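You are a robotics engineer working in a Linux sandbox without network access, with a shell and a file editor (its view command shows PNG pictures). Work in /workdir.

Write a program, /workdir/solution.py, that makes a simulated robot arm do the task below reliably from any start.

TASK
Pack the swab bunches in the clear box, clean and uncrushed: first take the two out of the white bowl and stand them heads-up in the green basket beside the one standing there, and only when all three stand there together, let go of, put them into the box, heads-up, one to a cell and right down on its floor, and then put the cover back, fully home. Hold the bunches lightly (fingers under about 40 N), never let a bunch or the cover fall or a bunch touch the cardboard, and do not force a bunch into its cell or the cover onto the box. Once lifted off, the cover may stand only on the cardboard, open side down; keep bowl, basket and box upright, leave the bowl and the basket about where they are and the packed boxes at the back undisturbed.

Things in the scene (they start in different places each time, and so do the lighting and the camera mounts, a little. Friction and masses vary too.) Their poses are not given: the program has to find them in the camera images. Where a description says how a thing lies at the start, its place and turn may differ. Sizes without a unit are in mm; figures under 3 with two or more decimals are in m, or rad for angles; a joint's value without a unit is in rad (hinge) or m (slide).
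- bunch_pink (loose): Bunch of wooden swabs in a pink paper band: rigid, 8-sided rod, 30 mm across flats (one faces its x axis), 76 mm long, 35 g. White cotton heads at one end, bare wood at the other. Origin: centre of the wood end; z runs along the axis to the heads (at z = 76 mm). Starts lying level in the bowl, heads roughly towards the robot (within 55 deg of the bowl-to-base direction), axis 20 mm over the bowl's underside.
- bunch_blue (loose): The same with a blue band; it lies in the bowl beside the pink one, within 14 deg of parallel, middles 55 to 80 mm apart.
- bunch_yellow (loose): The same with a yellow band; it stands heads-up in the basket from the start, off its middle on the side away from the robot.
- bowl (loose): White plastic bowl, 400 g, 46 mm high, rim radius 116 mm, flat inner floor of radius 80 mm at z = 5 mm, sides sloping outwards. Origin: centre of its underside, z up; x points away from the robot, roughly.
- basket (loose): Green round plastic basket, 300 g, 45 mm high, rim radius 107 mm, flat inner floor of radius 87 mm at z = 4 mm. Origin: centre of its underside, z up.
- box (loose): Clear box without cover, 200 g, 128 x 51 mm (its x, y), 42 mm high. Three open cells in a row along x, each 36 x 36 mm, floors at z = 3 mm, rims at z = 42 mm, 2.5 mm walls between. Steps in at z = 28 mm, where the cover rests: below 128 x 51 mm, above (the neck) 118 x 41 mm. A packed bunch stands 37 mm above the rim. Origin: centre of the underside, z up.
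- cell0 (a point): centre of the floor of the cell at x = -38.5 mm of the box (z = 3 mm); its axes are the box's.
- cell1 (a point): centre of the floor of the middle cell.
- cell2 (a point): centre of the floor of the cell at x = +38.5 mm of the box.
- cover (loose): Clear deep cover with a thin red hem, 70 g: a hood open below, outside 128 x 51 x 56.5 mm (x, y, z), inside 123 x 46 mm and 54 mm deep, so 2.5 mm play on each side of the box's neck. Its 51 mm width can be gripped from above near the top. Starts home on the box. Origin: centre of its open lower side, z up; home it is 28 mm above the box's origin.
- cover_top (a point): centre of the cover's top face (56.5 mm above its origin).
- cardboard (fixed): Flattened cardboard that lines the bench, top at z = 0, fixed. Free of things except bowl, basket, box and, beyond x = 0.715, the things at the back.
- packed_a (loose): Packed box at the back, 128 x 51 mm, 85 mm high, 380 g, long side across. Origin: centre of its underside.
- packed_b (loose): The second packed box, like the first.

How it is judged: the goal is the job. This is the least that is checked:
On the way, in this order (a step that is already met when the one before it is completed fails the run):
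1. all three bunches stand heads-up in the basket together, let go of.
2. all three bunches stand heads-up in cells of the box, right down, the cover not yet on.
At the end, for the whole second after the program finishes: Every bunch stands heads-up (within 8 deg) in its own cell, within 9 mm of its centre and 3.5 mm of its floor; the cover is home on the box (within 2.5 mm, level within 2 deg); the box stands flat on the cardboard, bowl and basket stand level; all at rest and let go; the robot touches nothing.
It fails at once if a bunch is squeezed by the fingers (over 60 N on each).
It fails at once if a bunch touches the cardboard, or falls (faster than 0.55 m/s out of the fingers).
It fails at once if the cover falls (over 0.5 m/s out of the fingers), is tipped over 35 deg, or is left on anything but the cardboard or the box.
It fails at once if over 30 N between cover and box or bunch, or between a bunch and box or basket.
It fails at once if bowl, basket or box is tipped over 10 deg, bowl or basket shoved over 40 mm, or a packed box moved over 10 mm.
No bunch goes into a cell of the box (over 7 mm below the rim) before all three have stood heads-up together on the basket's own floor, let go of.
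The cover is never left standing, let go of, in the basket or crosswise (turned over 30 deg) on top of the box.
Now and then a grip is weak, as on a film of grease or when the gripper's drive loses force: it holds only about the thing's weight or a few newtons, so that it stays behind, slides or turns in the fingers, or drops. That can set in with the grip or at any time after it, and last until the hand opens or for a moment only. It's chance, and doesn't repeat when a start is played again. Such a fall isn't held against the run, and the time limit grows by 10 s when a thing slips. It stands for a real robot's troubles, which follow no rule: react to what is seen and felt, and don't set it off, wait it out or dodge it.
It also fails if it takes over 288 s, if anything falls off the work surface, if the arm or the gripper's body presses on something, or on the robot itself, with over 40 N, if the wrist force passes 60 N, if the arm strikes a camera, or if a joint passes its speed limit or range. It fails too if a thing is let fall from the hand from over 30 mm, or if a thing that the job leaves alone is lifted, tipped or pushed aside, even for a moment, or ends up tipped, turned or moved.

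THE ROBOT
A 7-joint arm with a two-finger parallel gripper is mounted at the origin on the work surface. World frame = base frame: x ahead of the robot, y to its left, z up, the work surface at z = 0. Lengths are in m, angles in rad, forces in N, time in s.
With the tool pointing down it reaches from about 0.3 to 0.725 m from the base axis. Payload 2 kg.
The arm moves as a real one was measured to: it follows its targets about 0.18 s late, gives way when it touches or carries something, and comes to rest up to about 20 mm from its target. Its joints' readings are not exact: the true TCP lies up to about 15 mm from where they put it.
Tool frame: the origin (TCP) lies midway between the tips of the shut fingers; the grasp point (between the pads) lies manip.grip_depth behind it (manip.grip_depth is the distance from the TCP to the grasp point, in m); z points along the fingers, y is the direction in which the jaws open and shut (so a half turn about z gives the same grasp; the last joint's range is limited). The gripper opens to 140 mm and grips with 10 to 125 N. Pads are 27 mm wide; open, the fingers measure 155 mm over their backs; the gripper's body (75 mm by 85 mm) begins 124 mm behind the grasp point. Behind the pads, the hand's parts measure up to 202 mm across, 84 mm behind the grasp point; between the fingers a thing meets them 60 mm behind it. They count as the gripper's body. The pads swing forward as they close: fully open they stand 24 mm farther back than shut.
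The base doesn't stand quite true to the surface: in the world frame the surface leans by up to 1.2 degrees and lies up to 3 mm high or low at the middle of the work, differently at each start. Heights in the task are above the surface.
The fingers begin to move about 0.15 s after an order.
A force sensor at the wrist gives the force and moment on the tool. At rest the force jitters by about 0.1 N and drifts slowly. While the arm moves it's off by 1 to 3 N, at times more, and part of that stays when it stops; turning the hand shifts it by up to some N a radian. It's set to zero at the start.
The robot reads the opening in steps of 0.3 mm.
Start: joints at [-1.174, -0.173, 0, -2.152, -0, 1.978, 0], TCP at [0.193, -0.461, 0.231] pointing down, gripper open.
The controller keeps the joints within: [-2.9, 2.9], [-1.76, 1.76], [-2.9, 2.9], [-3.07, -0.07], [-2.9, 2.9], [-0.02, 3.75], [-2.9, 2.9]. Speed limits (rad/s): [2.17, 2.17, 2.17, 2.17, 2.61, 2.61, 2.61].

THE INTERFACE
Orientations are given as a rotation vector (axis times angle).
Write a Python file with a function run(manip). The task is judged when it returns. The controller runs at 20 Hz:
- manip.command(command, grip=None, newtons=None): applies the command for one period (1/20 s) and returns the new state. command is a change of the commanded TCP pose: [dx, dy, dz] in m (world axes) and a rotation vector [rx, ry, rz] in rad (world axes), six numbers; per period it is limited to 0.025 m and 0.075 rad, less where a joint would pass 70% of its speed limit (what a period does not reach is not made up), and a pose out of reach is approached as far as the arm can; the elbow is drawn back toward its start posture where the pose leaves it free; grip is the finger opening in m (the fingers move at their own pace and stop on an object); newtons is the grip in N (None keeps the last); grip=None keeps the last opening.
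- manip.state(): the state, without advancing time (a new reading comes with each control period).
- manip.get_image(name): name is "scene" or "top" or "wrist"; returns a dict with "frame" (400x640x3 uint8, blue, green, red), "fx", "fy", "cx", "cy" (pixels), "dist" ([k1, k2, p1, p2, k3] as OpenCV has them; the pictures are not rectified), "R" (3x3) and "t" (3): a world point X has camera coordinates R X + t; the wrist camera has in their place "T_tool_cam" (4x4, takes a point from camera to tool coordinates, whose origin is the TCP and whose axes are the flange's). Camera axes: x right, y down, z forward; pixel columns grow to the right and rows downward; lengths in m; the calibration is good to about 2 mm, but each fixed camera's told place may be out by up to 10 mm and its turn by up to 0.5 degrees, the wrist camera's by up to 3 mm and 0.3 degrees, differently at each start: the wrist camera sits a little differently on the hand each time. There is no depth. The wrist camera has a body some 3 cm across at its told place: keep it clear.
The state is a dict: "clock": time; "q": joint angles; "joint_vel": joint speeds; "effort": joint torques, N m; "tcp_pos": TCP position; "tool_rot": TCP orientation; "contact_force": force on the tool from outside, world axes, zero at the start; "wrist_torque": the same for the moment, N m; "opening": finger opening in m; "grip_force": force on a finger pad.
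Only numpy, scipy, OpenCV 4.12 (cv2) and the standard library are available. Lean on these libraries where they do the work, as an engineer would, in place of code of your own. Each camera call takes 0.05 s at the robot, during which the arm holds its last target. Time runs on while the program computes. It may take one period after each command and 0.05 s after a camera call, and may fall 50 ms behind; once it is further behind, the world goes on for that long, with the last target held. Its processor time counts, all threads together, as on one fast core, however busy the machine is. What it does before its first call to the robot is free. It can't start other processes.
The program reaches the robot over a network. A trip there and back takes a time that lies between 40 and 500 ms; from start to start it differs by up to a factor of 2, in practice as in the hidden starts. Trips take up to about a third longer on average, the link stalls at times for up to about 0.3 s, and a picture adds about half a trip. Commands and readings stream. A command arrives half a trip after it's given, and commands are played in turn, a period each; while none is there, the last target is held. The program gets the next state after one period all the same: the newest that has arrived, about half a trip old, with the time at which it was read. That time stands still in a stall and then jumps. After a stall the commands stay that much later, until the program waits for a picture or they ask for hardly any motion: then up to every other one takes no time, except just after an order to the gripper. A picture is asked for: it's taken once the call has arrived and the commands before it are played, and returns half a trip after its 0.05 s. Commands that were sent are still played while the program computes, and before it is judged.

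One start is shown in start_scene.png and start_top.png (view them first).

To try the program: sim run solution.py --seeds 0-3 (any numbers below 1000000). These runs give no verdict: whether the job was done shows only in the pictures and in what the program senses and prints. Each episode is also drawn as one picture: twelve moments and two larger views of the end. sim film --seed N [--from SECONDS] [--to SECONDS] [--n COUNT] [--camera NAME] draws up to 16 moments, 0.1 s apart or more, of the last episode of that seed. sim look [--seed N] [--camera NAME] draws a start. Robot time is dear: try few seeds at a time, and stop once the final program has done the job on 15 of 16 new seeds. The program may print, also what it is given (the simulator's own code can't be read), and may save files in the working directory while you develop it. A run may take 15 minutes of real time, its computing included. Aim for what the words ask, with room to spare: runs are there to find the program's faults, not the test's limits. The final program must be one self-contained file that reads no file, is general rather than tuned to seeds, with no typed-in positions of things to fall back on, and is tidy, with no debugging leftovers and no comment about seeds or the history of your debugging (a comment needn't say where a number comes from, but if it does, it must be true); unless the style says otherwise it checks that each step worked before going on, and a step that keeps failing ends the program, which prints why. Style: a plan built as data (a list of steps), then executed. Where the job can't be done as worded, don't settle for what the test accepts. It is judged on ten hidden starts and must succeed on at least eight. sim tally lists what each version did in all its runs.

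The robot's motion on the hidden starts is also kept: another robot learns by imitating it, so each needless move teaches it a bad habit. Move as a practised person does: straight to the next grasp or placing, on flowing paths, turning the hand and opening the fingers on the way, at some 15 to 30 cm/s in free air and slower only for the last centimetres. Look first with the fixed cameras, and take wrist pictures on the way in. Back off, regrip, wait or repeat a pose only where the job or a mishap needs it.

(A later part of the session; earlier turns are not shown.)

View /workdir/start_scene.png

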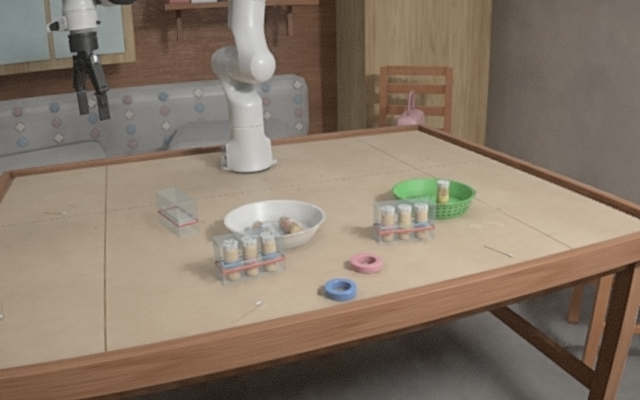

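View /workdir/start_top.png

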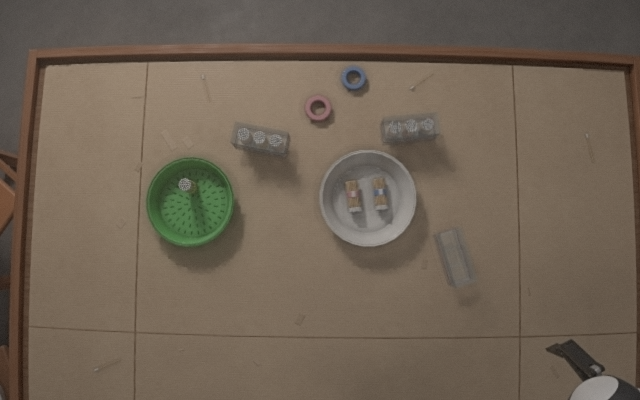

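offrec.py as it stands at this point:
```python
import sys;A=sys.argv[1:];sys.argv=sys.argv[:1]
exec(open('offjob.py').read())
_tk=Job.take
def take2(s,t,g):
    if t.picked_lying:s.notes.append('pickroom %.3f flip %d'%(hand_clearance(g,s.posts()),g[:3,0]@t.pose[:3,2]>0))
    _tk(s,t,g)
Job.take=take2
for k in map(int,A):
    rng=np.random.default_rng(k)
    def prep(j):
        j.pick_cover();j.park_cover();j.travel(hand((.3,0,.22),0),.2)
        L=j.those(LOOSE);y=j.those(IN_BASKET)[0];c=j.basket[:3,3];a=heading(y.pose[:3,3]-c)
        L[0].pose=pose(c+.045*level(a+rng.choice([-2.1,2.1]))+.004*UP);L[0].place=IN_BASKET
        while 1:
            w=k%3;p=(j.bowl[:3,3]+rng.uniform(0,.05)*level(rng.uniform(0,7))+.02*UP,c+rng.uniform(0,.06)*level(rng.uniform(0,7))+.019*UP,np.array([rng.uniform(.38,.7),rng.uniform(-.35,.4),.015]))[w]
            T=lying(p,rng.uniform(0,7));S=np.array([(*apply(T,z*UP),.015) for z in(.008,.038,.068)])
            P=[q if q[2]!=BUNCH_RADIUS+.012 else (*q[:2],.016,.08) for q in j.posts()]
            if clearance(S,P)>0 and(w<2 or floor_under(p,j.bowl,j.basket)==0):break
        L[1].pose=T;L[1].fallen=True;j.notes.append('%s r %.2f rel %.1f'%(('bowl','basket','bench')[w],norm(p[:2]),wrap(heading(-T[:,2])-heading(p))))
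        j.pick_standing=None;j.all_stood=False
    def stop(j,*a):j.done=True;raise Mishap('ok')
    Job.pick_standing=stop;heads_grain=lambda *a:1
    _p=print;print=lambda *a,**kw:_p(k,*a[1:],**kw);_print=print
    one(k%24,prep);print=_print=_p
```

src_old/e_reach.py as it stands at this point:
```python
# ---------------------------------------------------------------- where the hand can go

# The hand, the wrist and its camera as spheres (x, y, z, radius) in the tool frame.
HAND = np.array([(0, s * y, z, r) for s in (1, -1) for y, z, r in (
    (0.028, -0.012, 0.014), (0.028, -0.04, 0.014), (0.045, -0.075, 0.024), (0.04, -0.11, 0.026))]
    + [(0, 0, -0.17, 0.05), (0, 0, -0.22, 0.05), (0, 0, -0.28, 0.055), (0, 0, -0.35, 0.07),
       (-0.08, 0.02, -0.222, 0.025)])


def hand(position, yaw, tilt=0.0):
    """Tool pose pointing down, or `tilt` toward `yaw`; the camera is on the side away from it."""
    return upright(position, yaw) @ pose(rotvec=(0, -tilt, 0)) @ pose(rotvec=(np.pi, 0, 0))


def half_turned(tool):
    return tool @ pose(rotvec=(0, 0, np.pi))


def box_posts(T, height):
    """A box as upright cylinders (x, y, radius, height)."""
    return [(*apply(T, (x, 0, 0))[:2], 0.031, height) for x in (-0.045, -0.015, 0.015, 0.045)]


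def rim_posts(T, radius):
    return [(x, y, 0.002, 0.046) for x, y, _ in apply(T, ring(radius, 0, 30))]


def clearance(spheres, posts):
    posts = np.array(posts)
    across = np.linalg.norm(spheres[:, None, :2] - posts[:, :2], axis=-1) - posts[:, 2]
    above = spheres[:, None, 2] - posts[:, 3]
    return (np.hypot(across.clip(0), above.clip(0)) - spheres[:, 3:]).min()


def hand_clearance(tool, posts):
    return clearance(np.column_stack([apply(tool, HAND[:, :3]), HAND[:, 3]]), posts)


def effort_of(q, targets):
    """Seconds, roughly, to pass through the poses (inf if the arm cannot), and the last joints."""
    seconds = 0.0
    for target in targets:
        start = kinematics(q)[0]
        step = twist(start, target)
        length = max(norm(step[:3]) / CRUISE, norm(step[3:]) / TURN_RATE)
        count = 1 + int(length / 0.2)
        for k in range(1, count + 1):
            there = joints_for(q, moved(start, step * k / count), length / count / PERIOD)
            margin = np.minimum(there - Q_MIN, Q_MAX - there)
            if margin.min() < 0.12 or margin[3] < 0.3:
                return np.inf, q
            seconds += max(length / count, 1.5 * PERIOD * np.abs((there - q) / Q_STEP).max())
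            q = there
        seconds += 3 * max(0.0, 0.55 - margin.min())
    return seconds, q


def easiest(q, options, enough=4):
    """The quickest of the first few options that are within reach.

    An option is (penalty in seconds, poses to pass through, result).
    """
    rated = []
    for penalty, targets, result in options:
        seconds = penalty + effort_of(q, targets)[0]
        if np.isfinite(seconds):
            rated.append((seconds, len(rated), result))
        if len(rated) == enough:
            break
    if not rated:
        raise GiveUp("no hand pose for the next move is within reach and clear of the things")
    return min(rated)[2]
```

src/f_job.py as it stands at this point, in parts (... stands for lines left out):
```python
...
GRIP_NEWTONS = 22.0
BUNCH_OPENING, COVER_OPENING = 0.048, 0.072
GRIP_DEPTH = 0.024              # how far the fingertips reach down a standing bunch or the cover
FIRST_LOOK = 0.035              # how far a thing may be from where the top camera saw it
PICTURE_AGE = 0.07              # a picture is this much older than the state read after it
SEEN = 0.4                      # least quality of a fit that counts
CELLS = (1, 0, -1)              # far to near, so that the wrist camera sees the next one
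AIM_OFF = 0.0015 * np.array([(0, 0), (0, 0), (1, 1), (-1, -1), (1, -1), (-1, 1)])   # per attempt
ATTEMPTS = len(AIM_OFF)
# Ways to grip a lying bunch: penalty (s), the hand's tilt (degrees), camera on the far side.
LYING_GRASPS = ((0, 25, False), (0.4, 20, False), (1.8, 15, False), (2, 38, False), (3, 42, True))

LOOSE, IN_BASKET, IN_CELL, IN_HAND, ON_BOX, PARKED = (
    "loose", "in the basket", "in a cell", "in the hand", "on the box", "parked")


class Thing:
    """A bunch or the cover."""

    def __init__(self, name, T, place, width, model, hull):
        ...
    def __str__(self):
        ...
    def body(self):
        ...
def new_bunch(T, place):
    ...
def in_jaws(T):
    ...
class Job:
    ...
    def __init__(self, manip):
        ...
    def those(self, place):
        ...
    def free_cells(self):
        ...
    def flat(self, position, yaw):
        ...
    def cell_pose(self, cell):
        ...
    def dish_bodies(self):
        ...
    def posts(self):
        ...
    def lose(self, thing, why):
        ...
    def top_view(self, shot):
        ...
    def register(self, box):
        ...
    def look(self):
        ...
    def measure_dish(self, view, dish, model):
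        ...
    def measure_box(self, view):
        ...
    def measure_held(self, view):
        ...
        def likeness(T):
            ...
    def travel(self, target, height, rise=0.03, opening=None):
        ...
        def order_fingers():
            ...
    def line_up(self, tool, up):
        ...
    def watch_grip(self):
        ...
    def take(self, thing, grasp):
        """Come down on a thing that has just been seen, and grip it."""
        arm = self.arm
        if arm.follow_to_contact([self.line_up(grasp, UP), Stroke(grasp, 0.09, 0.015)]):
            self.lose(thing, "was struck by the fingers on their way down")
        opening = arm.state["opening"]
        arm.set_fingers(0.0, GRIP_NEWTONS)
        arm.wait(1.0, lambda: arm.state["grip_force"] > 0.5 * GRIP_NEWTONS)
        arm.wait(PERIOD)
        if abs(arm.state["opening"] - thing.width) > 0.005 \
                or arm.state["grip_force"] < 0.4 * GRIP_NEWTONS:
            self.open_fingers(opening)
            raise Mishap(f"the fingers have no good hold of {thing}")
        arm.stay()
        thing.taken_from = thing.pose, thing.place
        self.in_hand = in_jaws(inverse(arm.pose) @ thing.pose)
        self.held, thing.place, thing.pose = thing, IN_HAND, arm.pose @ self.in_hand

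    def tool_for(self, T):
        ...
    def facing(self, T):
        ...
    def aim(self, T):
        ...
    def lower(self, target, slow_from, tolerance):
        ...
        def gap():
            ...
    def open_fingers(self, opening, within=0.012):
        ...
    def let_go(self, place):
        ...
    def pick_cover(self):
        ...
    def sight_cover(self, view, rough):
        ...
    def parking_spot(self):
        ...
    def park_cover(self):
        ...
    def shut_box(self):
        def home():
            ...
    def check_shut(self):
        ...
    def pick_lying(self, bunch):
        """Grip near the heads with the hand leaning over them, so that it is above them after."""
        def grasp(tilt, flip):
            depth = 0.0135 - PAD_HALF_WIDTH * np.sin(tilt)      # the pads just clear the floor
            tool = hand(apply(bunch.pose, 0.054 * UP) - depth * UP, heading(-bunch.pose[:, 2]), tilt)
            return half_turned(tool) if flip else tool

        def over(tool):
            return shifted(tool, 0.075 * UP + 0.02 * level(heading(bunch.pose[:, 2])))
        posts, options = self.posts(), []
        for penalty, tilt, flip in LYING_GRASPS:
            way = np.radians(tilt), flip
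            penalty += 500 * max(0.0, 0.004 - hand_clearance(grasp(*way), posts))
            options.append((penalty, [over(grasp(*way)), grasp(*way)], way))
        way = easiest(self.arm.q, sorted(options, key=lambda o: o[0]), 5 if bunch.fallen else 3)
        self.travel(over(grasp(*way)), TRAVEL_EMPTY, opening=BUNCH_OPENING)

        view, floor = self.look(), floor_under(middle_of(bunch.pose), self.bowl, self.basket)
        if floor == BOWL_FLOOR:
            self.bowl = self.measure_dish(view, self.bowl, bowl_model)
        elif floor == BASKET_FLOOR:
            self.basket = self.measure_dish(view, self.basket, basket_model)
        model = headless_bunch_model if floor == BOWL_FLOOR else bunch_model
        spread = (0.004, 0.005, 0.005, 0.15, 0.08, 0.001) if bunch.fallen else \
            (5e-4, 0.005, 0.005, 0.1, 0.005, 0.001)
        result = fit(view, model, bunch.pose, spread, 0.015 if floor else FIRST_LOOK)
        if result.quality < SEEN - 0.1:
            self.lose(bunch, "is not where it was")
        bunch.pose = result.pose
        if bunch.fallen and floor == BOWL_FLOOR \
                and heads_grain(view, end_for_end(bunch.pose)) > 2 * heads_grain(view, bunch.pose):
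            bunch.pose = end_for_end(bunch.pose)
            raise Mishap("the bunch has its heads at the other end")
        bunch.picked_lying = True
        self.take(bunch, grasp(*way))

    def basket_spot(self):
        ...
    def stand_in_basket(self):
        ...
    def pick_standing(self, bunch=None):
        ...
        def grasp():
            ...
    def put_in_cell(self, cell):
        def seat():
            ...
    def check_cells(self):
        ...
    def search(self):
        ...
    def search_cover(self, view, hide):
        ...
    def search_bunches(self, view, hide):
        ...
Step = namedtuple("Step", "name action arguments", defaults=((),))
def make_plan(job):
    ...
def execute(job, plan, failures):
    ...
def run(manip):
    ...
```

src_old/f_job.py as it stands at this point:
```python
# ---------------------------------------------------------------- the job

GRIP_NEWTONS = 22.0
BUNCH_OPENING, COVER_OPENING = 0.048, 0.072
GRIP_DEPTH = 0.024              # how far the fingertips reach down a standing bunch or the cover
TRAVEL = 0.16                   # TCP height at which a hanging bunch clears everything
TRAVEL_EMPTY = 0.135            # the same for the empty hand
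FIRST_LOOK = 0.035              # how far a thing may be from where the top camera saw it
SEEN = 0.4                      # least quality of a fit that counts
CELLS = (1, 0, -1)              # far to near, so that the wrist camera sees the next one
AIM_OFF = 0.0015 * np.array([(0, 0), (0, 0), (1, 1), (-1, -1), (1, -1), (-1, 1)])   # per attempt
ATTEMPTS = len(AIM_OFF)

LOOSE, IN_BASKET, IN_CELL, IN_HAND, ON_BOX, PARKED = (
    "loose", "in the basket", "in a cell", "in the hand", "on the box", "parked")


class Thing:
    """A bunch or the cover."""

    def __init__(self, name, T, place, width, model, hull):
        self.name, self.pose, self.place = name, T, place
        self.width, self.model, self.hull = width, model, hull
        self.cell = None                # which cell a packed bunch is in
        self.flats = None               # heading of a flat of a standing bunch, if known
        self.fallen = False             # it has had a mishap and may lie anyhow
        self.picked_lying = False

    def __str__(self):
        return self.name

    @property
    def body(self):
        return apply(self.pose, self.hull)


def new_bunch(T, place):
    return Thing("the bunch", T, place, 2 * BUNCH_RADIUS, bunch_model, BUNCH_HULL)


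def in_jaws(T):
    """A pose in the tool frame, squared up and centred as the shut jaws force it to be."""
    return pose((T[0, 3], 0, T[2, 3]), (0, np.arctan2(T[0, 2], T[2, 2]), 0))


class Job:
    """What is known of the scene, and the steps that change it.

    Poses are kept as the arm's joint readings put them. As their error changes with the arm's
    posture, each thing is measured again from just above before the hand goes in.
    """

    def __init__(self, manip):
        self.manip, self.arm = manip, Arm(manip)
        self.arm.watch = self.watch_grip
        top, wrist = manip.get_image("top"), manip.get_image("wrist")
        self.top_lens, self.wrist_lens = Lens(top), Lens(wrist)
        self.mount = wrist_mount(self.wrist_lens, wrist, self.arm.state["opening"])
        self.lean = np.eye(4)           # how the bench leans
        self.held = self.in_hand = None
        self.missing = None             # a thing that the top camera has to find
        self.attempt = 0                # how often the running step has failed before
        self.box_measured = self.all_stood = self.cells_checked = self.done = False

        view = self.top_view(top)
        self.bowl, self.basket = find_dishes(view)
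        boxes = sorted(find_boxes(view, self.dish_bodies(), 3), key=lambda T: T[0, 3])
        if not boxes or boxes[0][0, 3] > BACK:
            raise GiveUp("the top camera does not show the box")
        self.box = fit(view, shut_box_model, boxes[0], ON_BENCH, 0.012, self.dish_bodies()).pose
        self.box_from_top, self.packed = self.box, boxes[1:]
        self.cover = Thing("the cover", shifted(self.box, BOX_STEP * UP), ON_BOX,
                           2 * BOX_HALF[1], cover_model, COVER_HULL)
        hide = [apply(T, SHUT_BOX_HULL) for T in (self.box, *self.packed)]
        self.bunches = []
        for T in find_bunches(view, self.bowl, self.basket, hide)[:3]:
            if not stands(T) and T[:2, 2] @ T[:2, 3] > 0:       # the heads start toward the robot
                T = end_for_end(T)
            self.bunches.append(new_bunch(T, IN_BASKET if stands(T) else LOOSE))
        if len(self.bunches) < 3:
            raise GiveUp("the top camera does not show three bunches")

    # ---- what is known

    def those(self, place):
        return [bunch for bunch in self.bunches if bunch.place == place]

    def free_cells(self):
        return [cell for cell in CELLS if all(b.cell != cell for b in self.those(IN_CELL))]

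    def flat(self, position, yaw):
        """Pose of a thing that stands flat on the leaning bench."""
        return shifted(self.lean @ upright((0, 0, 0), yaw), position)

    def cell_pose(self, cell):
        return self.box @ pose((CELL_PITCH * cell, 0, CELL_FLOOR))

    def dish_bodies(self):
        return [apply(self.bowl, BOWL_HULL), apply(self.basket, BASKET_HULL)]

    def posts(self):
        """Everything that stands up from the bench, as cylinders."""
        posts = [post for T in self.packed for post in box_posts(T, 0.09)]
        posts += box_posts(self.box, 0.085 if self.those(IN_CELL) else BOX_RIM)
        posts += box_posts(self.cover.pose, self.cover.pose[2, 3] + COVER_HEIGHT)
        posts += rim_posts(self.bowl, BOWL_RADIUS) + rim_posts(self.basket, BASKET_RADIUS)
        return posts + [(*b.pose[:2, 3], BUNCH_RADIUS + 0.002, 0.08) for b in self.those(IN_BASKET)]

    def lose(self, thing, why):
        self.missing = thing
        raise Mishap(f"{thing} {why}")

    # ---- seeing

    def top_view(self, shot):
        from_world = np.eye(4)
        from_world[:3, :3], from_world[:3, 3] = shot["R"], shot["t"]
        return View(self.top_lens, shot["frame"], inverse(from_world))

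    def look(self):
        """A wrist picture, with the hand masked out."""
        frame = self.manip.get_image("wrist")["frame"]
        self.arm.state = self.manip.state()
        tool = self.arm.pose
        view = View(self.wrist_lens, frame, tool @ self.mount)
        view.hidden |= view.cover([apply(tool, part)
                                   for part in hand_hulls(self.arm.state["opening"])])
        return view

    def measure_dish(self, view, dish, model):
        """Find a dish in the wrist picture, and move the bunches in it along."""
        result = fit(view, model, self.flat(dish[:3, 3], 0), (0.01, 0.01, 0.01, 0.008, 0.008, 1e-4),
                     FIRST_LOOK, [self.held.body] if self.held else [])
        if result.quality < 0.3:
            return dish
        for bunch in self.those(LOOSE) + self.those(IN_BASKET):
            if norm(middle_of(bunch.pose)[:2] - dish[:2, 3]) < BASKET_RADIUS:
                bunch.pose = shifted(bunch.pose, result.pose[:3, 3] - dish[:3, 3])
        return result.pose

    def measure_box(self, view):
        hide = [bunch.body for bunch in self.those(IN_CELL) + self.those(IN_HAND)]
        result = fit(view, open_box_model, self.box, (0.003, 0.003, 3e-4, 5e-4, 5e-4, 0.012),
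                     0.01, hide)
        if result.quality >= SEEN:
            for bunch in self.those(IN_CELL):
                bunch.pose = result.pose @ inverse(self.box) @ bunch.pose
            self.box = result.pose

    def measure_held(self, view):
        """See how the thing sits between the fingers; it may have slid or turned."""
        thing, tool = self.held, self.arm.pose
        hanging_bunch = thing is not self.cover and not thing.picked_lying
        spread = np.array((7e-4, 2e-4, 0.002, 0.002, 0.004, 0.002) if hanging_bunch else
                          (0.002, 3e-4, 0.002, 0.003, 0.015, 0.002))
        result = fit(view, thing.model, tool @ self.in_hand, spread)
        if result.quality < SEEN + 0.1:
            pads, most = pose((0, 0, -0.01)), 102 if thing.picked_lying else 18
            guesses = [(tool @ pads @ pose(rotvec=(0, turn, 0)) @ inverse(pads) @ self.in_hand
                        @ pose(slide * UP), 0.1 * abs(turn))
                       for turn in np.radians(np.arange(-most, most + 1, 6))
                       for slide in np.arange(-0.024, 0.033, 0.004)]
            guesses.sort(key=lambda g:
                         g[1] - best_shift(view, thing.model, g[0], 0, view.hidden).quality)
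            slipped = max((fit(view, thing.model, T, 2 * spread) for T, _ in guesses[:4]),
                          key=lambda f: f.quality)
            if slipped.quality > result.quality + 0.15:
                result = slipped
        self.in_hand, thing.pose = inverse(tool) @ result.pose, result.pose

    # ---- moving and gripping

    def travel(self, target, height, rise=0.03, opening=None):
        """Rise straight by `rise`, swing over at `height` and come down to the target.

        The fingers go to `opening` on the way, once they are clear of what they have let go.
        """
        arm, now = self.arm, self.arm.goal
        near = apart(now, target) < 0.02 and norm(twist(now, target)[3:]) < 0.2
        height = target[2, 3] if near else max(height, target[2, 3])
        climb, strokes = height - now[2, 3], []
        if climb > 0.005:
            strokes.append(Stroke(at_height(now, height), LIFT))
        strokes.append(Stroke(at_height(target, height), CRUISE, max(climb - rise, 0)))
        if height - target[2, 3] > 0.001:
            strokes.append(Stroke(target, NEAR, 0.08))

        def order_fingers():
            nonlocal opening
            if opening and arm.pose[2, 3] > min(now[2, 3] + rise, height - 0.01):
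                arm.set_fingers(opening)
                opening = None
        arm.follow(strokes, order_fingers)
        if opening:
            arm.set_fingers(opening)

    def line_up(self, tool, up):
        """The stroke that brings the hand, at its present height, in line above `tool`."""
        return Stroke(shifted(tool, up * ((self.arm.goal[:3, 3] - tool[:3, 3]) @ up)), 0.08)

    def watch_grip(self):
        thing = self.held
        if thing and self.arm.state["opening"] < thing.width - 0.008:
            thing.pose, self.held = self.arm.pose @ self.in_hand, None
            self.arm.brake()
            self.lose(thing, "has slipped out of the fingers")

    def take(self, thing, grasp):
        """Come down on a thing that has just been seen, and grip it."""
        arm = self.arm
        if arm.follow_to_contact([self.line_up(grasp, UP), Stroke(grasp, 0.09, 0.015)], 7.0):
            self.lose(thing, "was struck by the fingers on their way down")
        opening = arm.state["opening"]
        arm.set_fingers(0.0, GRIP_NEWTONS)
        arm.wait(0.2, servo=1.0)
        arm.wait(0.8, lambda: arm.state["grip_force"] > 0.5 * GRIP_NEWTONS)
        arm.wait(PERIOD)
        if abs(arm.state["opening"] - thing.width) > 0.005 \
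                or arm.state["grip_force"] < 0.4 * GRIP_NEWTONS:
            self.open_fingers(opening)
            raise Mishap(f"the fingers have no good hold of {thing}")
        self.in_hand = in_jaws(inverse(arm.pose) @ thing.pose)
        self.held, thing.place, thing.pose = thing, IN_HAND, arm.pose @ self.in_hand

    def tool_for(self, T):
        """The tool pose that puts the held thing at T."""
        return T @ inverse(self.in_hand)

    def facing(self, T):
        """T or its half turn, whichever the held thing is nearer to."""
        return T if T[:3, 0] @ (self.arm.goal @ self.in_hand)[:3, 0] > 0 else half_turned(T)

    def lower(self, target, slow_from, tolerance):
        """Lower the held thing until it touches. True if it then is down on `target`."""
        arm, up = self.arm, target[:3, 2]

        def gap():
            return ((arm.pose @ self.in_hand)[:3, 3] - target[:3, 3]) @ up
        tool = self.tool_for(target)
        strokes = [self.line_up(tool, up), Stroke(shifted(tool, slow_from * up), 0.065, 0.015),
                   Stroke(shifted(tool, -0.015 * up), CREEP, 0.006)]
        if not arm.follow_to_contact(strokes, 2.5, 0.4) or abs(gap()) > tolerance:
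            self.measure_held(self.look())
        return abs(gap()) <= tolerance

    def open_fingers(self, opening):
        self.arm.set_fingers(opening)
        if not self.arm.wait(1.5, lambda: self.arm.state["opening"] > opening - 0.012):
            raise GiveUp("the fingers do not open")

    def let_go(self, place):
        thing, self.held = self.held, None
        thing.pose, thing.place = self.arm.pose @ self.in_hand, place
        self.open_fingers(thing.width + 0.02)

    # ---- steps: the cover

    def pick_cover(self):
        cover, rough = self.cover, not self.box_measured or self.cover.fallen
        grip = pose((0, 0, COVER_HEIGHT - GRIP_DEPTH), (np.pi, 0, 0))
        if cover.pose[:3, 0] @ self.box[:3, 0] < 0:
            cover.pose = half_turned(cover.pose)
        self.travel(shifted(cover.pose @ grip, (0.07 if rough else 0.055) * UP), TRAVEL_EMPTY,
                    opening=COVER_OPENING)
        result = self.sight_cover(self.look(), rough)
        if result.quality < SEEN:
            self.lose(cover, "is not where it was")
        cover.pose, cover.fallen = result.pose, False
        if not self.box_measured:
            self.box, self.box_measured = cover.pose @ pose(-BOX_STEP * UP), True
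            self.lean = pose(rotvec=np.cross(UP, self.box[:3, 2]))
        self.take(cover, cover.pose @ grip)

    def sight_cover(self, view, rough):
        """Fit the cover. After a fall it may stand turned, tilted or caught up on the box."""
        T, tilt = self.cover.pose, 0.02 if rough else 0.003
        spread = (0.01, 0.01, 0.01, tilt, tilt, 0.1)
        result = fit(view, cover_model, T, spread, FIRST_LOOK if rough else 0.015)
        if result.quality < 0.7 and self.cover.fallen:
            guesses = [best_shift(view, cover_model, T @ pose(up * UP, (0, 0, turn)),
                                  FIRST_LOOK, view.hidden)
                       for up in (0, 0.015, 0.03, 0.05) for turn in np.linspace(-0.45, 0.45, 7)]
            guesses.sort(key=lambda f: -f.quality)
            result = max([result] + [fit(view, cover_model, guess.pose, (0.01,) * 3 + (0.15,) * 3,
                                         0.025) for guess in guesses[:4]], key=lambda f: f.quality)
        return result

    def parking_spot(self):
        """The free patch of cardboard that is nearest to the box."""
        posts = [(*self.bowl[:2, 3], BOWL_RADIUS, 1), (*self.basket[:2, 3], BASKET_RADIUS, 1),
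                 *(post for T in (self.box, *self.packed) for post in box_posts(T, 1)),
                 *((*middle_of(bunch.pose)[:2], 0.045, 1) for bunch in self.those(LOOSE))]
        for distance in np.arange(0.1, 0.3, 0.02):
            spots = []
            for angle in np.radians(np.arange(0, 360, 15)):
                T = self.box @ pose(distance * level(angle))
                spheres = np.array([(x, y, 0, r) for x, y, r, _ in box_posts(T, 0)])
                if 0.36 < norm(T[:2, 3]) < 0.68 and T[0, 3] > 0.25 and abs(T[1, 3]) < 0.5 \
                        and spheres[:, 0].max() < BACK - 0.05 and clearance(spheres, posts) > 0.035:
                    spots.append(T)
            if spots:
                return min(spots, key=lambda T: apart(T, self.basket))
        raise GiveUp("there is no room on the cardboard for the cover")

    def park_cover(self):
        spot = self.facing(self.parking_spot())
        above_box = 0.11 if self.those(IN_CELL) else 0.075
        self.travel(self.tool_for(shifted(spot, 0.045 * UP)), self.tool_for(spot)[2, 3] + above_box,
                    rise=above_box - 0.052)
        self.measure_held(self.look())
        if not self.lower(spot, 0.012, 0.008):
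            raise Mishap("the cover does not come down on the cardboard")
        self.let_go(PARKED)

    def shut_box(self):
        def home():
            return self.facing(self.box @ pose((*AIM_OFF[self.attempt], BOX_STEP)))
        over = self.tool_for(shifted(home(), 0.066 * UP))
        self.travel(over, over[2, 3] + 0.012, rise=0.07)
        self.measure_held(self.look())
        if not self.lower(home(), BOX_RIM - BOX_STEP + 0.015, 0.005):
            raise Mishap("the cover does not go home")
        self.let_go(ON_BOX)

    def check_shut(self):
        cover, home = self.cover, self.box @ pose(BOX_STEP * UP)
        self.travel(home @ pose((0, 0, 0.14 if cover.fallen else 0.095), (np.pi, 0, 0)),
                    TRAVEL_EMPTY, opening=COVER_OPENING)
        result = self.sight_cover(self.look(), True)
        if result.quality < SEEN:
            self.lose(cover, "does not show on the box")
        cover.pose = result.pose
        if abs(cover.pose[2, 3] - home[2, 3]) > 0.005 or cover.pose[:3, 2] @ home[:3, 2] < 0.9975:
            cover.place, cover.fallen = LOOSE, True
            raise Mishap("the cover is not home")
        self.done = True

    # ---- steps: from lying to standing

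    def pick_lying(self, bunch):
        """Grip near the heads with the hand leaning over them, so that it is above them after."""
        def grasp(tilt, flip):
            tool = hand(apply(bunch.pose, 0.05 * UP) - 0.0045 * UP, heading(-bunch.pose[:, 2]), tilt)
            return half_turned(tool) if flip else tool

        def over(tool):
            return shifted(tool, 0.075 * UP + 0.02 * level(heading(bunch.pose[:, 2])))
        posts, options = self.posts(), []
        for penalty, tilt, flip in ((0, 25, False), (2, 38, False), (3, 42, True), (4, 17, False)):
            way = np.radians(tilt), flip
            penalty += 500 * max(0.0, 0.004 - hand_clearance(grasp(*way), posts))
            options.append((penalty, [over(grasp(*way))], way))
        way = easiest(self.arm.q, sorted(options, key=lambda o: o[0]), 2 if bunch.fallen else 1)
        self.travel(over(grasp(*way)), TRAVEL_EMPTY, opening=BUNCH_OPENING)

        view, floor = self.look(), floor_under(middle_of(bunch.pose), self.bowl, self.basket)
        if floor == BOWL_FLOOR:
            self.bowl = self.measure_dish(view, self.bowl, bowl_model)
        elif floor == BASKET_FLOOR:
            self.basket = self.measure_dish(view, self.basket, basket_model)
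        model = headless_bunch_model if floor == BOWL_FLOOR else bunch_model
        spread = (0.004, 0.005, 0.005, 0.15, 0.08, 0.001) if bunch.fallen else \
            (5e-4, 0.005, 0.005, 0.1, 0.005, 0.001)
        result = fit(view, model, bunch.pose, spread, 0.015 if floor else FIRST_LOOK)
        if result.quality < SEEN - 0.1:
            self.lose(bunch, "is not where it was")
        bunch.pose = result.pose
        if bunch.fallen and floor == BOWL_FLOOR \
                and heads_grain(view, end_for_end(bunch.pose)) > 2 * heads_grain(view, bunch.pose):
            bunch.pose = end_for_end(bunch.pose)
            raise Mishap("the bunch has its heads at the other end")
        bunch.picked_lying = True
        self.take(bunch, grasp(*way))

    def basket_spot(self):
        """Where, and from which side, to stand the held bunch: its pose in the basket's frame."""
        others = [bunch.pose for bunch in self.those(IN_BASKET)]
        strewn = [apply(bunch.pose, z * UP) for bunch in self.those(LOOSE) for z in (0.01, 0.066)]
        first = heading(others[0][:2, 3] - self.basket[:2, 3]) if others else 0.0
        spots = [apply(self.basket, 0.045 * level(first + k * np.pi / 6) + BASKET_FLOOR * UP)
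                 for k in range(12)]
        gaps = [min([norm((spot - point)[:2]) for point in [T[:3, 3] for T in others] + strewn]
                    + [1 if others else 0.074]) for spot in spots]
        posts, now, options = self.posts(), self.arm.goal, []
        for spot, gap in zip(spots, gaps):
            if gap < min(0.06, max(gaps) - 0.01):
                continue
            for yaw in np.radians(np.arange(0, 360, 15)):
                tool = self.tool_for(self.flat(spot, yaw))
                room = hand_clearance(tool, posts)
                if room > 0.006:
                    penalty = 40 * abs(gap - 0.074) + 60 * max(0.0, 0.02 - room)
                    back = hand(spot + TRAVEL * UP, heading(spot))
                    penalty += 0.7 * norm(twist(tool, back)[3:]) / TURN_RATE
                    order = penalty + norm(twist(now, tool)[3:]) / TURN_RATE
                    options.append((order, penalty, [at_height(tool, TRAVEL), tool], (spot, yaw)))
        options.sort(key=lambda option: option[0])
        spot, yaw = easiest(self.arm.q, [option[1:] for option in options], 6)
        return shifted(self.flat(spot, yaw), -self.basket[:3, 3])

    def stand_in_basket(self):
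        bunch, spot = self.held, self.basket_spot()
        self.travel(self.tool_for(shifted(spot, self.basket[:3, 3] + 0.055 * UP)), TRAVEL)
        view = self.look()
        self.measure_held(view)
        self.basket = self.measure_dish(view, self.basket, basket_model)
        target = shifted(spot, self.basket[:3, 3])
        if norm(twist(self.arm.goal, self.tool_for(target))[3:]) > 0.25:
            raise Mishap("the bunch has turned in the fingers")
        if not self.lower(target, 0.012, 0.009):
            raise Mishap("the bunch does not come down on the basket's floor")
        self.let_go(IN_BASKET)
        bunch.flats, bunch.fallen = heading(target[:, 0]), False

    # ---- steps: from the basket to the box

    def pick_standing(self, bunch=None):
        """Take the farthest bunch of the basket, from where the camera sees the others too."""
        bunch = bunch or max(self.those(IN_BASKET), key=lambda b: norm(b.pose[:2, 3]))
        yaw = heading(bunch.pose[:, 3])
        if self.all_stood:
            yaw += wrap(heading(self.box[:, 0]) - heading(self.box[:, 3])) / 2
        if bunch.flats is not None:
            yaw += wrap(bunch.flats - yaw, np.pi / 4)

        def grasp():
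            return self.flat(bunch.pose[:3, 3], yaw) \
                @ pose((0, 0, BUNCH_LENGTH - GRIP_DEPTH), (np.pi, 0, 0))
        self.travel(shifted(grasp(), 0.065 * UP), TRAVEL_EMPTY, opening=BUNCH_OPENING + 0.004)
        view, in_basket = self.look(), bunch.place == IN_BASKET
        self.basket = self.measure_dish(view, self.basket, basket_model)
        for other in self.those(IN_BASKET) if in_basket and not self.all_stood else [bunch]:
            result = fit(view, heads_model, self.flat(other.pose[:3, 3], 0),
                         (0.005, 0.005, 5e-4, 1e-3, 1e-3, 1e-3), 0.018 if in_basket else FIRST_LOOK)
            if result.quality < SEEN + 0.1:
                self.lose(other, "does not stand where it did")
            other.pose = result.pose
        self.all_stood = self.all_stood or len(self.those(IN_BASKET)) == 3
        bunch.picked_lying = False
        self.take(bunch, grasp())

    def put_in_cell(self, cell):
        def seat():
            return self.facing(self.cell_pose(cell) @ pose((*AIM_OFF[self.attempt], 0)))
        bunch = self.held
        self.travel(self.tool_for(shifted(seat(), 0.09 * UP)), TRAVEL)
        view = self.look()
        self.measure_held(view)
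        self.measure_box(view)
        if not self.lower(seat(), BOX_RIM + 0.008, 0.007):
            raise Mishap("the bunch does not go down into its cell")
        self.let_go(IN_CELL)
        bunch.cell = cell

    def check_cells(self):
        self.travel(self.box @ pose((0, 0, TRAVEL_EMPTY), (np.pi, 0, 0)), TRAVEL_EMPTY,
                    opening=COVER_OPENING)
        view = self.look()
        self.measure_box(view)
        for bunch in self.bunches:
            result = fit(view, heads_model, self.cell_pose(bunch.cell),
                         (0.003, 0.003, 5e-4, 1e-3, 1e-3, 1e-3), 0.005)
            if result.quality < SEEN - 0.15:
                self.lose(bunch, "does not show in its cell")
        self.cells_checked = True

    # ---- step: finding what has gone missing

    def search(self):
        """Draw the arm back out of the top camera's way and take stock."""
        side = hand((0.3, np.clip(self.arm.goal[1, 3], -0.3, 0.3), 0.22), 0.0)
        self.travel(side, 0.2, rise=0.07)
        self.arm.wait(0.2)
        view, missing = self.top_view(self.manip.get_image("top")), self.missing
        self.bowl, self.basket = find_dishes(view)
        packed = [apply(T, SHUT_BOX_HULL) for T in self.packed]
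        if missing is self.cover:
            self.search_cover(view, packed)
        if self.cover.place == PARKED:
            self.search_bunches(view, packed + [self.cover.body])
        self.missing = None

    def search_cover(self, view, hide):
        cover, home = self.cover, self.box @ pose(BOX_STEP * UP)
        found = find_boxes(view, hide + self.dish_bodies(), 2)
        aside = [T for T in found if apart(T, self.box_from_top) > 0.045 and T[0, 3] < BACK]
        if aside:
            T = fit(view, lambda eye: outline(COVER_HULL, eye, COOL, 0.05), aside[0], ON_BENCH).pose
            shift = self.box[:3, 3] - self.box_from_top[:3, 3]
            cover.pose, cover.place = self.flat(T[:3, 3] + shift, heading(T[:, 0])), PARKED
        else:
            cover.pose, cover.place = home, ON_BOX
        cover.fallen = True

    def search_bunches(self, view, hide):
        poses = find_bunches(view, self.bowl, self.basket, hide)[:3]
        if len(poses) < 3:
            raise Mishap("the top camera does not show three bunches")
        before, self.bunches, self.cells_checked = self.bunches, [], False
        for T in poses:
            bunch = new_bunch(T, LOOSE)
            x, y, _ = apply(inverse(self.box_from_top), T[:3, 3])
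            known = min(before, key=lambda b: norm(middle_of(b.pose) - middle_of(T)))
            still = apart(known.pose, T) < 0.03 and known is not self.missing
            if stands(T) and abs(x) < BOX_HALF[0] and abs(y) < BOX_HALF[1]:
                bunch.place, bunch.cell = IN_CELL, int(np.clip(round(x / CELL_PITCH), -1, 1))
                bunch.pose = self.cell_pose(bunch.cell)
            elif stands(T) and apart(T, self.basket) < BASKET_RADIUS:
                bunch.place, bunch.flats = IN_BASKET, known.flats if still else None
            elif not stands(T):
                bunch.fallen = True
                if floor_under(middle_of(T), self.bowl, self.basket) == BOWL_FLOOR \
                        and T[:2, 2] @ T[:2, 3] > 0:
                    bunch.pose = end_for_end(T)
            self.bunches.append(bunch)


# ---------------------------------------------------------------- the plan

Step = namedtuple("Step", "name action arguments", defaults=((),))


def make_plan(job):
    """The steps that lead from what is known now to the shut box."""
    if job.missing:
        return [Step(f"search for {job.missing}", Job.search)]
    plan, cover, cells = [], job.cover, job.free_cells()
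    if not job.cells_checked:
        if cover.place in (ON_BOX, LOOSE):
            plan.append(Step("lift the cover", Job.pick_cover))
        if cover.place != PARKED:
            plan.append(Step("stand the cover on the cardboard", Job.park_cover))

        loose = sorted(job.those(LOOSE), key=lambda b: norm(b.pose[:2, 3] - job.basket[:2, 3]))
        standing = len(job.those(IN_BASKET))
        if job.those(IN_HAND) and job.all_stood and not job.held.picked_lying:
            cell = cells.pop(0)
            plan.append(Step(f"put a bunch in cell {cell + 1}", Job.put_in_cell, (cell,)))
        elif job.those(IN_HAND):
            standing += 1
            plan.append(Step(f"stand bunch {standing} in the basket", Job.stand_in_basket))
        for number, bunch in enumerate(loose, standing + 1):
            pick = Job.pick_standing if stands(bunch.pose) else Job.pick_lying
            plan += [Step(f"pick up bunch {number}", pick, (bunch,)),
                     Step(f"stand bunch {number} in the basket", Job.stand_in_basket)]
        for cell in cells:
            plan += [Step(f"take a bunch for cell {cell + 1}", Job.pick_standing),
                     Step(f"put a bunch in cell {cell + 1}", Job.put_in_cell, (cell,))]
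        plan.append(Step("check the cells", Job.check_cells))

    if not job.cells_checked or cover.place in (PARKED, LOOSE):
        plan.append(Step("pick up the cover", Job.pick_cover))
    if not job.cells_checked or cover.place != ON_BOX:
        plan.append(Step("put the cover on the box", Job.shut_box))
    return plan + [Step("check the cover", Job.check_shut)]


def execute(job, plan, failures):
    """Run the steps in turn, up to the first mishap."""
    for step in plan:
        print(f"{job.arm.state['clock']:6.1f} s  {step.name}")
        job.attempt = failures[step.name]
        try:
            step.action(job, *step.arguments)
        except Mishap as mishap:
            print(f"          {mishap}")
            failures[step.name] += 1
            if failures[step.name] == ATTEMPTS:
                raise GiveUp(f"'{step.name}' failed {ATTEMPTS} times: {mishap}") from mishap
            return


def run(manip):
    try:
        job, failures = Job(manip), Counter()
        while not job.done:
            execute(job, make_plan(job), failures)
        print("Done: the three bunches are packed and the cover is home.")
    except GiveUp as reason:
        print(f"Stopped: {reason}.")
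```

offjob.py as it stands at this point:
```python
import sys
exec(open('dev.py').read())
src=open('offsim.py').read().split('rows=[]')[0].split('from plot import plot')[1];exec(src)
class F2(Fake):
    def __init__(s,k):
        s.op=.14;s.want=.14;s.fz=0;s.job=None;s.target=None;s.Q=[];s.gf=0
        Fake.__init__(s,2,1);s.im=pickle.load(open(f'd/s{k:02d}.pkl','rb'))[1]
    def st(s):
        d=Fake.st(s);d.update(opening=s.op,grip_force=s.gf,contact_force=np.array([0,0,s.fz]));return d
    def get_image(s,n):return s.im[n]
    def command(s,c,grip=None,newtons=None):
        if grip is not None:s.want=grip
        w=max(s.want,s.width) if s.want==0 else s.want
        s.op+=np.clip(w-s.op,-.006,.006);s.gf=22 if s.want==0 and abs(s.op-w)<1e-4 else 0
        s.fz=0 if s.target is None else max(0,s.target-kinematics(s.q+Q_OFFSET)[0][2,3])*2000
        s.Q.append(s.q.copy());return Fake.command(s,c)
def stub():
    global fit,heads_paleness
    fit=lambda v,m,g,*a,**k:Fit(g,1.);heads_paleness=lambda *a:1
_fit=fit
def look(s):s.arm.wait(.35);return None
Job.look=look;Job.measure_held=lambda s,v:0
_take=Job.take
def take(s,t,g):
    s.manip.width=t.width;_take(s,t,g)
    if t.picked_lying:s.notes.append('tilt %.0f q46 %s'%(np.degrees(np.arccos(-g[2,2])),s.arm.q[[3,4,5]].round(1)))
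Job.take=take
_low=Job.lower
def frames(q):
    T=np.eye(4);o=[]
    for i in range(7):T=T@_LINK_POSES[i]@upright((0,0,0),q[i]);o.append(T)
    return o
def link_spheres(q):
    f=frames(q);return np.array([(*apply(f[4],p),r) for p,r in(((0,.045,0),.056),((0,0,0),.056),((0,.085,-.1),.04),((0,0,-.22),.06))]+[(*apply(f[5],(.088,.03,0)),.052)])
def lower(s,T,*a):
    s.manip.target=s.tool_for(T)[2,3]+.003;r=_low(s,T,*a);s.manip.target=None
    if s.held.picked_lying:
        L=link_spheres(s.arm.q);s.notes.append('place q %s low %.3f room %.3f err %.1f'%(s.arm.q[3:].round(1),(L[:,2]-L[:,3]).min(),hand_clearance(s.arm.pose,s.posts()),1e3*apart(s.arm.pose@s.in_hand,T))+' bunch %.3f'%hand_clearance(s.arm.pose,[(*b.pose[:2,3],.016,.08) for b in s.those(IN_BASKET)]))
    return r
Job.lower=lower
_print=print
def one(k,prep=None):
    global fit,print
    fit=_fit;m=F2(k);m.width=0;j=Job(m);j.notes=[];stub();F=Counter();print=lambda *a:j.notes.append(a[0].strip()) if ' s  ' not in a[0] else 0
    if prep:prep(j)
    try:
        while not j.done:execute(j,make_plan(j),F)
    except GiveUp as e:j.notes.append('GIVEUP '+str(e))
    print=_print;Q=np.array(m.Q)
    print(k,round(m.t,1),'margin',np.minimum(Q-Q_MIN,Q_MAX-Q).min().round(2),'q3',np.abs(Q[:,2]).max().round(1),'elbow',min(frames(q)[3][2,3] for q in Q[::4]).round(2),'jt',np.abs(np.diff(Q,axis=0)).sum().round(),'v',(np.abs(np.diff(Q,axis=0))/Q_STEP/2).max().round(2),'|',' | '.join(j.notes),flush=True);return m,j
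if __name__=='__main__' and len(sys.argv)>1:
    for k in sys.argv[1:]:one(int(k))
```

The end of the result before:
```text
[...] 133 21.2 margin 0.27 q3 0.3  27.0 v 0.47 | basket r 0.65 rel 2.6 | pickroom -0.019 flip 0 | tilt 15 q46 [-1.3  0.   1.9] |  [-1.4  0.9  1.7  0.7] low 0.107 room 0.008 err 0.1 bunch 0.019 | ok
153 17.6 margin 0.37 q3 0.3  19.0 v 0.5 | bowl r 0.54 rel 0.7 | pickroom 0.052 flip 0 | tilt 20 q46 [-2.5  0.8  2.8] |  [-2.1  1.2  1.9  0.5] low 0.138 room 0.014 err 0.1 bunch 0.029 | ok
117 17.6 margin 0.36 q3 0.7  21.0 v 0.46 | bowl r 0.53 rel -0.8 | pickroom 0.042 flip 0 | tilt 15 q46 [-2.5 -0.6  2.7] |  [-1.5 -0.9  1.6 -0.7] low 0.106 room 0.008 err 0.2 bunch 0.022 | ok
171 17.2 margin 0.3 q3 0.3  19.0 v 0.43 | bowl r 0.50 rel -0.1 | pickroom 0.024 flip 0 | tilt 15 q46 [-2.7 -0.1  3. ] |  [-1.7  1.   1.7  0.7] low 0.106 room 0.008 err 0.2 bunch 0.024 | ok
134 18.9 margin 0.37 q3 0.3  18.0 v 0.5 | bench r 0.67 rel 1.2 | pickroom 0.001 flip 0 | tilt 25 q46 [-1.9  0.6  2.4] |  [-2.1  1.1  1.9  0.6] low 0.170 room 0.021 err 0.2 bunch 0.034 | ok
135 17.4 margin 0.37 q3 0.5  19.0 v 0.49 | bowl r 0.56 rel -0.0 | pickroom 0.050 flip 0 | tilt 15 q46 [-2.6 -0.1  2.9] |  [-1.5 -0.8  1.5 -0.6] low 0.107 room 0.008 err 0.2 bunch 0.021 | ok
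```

```bash
cd /workdir && python3 - <<'P'
def sub(f,a,b):
    t=open(f).read();assert t.count(a)==1,(f,a,t.count(a));open(f,'w').write(t.replace(a,b))
A,B,C,D,E,F=['src/'+x for x in('a_head.py','b_arm.py','c_vision.py','d_survey.py','e_reach.py','f_job.py')]
sub(E,'''    if not rated:
        raise GiveUp("no hand pose for the next move is within reach and clear of the things")
    return min(rated)[2]
''','''    if not rated:
        raise Mishap("no hand pose for the next move is within reach and clear of the things")
    return min(rated)[2]
''')
sub(F,'''LYING_GRASPS = ((0, 25, False), (0.4, 20, False), (1.8, 15, False), (2, 38, False), (3, 42, True))
''','''LYING_GRASPS = ((0, 25, False), (0.4, 20, False), (1.8, 15, False), (2, 38, False),
                (3, 42, True), (10, 0, False), (10, 0, True))
''')
sub(F,"5 if bunch.fallen else 3)","7 if bunch.fallen else 3)")
sub(F,'''        self.picked_lying = False
        self.taken''','''        self.picked_lying = False
        self.awkward = False            # it cannot be stood up the way it is held
        self.taken''')
sub(F,'''        spot, yaw = easiest(self.arm.q, [option[1:] for option in options], 6)
''','''        self.held.awkward = True        # unless one of the options is within reach
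        spot, yaw = easiest(self.arm.q, [option[1:] for option in options], 6)
        self.held.awkward = False
''')
sub(F,'''    # ---- steps: from the basket''','''    def lay_in_bowl(self):
        """Lay the held bunch down with its heads toward the robot, for a better grip."""
        bunch, options = self.held, []
        others = [(*apply(other.pose, z * UP)[:2], BUNCH_RADIUS, 1)
                  for other in self.those(LOOSE) for z in (0.01, 0.038, 0.066)] + [(0, 0, 0, 1)]
        for middle in apply(self.bowl, ring(0.035, BOWL_FLOOR + BUNCH_RADIUS, 8)):
            for turn in (0, 0.5, -0.5, 1, -1):
                T = lying(middle, heading(-middle) + turn)
                T = T if self.tool_for(T)[2, 2] < 0 else half_turned(T)
                room = clearance(np.array([(*apply(T, z * UP), BUNCH_RADIUS) for z in (0.01, 0.066)]),
                                 others)
                options.append((abs(turn) + 500 * max(0.0, 0.02 - room),
                                [at_height(self.tool_for(T), TRAVEL), self.tool_for(T)], T))
        spot = easiest(self.arm.q, sorted(options, key=lambda option: option[0]), 3)
        self.travel(self.tool_for(shifted(spot, 0.05 * UP)), TRAVEL)
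        if not self.lower(spot, 0.014, 0.02):
            raise Mishap("the bunch does not come down in the bowl")
        self.let_go(LOOSE)
        bunch.pose, bunch.awkward = spot, False

    # ---- steps: from the basket''')
sub(F,"arm, up = self.arm, target[:3, 2]","arm, up = self.arm, self.lean[:3, 2]")
sub(F,'''        elif job.those(IN_HAND):
''','''        elif job.those(IN_HAND) and job.held.awkward:
            plan.append(Step("lay the bunch in the bowl", Job.lay_in_bowl))
            loose.insert(0, job.held)
        elif job.those(IN_HAND):
''')
sub(F,'''            pick = Job.pick_standing if stands(bunch.pose) else Job.pick_lying
''','''            standing_up = stands(bunch.pose) and not bunch.awkward
            pick = Job.pick_standing if standing_up else Job.pick_lying
''')
sub(F,"        thing.taken_from = thing.pose, thing.place\n","        thing.taken_from, thing.awkward = (thing.pose, thing.place), False\n")
sub('offjob.py',"if s.held.picked_lying:","if s.held.picked_lying and T[2,2]>.9:")
P
seq 100 171 | OMP_NUM_THREADS=1 timeout 1500 xargs -P 4 -n 18 python3 offrec.py | sed 's/place q//;s/elbow.*jt//' | grep "no hand\|GIVEUP\|leaves"
```

```text
155 27.1 margin 0.21 q3 1.0  33.0 v 0.56 | bench r 0.64 rel -3.1 | pickroom 0.028 flip 1 | tilt 0 q46 [-1.8 -0.   2.3] | no hand pose for the next move is within reach and clear of the things | pickroom 0.014 flip 1 | tilt 42 q46 [-2.4  1.9  2.7] |  [-2.4 -1.3  2.2  2.4] low 0.262 room 0.028 err 0.1 bunch 0.039 | ok
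142 29.7 margin 0.3 q3 1.9  37.0 v 0.54 | basket r 0.63 rel 3.0 | pickroom -0.019 flip 1 | tilt 0 q46 [-1.8 -0.1  2.3] | no hand pose for the next move is within reach and clear of the things | pickroom 0.032 flip 1 | tilt 42 q46 [-2.4  1.9  2.7] |  [-1.9  0.4  2.3  1.5] low 0.201 room 0.022 err 0.4 bunch 0.033 | ok
108 28.0 margin 0.26 q3 2.0  36.0 v 0.57 | bowl r 0.52 rel 3.0 | pickroom 0.033 flip 1 | tilt 0 q46 [-2.3 -0.   2.5] | no hand pose for the next move is within reach and clear of the things | pickroom 0.028 flip 1 | tilt 42 q46 [-2.6  2.   2.7] |  [-1.8  0.4  2.2  1.5] low 0.196 room 0.021 err 0.5 bunch 0.032 | ok
145 30.4 margin 0.3 q3 0.5  35.0 v 0.53 | basket r 0.59 rel 2.9 | pickroom -0.019 flip 1 | tilt 0 q46 [-2.  -0.1  2.4] | no hand pose for the next move is within reach and clear of the things | pickroom 0.028 flip 1 | tilt 42 q46 [-2.4  1.9  2.7] |  [-2.4  1.4  2.4 -2.4] low 0.263 room 0.016 err 0.5 bunch 0.027 | ok
163 29.4 margin 0.28 q3 1.9  39.0 v 0.6 | basket r 0.55 rel 3.0 | the path leaves the arm's reach | pickroom -0.018 flip 1 | tilt 0 q46 [-2.1 -0.1  2.5] | no hand pose for the next move is within reach and clear of the things | pickroom 0.024 flip 1 | tilt 42 q46 [-2.4  1.9  2.7] |  [-2.4  0.1  2.5  1.7] low 0.211 room 0.022 err 1.2 bunch 0.033 | ok
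110 29.7 margin 0.25 q3 0.3  35.0 v 0.55 | bench r 0.72 rel 2.2 | pickroom 0.055 flip 1 | tilt 0 q46 [-1.4  0.   2.2] | no hand pose for the next move is within reach and clear of the things | pickroom 0.024 flip 1 | tilt 42 q46 [-2.6  2.   2.7] |  [-2.4  1.3  2.3 -2.4] low 0.262 room 0.032 err 0.1 bunch 0.043 | ok
164 28.2 margin 0.32 q3 0.3  28.0 v 0.51 | bench r 0.69 rel -3.0 | pickroom 0.015 flip 1 | tilt 0 q46 [-1.5 -0.   2.2] | no hand pose for the next move is within reach and clear of the things | pickroom 0.039 flip 0 | tilt 20 q46 [-2.1 -0.3  2.8] |  [-1.9  0.8  1.6  0.5] low 0.139 room 0.009 err 0.2 bunch 0.020 | ok
111 29.2 margin 0.31 q3 0.5  33.0 v 0.54 | bowl r 0.53 rel -3.1 | pickroom 0.056 flip 1 | tilt 0 q46 [-2.2 -0.1  2.5] | no hand pose for the next move is within reach and clear of the things | pickroom 0.039 flip 1 | tilt 42 q46 [-2.5 -1.9  2.7] |  [-2.5 -1.4  2.3  2.4] low 0.261 room 0.030 err 0.1 bunch 0.041 | ok
165 28.4 margin 0.31 q3 0.3  32.0 v 0.55 | bowl r 0.55 rel -2.9 | pickroom 0.035 flip 1 | tilt 0 q46 [-2.2 -0.1  2.5] | no hand pose for the next move is within reach and clear of the things | pickroom 0.039 flip 1 | tilt 42 q46 [-2.5 -1.9  2.7] |  [-2.2  1.3  2.3 -2.3] low 0.261 room 0.025 err 0.0 bunch 0.036 | ok
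132 27.8 margin 0.28 q3 1.9  36.0 v 0.67 | bowl r 0.52 rel -2.8 | pickroom 0.028 flip 1 | tilt 0 q46 [-2.3 -0.   2.5] | no hand pose for the next move is within reach and clear of the things | pickroom 0.029 flip 1 | tilt 42 q46 [-2.6 -2.   2.7] |  [-2.4  0.3  3.  -1.7] low 0.241 room 0.023 err 0.6 bunch 0.034 | ok
150 27.6 margin 0.31 q3 1.9  33.0 v 0.53 | bowl r 0.61 rel -2.9 | pickroom 0.025 flip 1 | tilt 0 q46 [-1.9 -0.1  2.4] | no hand pose for the next move is within reach and clear of the things | pickroom 0.039 flip 1 | tilt 42 q46 [-2.3 -1.9  2.7] |  [-2.3 -0.1  2.5 -1.7] low 0.243 room 0.027 err 1.0 bunch 0.038 | ok
116 8.6 margin 0.38 q3 0.2  7.0 v 0.42 | bench r 0.77 rel 2.8 | no hand pose for the next move is within reach and clear of the things | no hand pose for the next move is within reach and clear of the things | no hand pose for the next move is within reach and clear of the things | no hand pose for the next move is within reach and clear of the things | no hand pose for the next move is within reach and clear of the things | no hand pose for the next move is within reach and clear of the things | GIVEUP 'pick up bunch 3' failed 6 times: no hand pose for the next move is within reach and clear of the things
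170 30.2 margin 0.32 q3 0.5  35.0 v 0.51 | bench r 0.77 rel -2.3 | pickroom 0.036 flip 1 | tilt 0 q46 [-1.1 -0.   2. ] | no hand pose for the next move is within reach and clear of the things | pickroom 0.055 flip 0 | tilt 20 q46 [-2.3 -0.4  2.9] |  [-1.5  1.1  1.7  0.7] low 0.139 room 0.014 err 0.1 bunch 0.032 | ok
```

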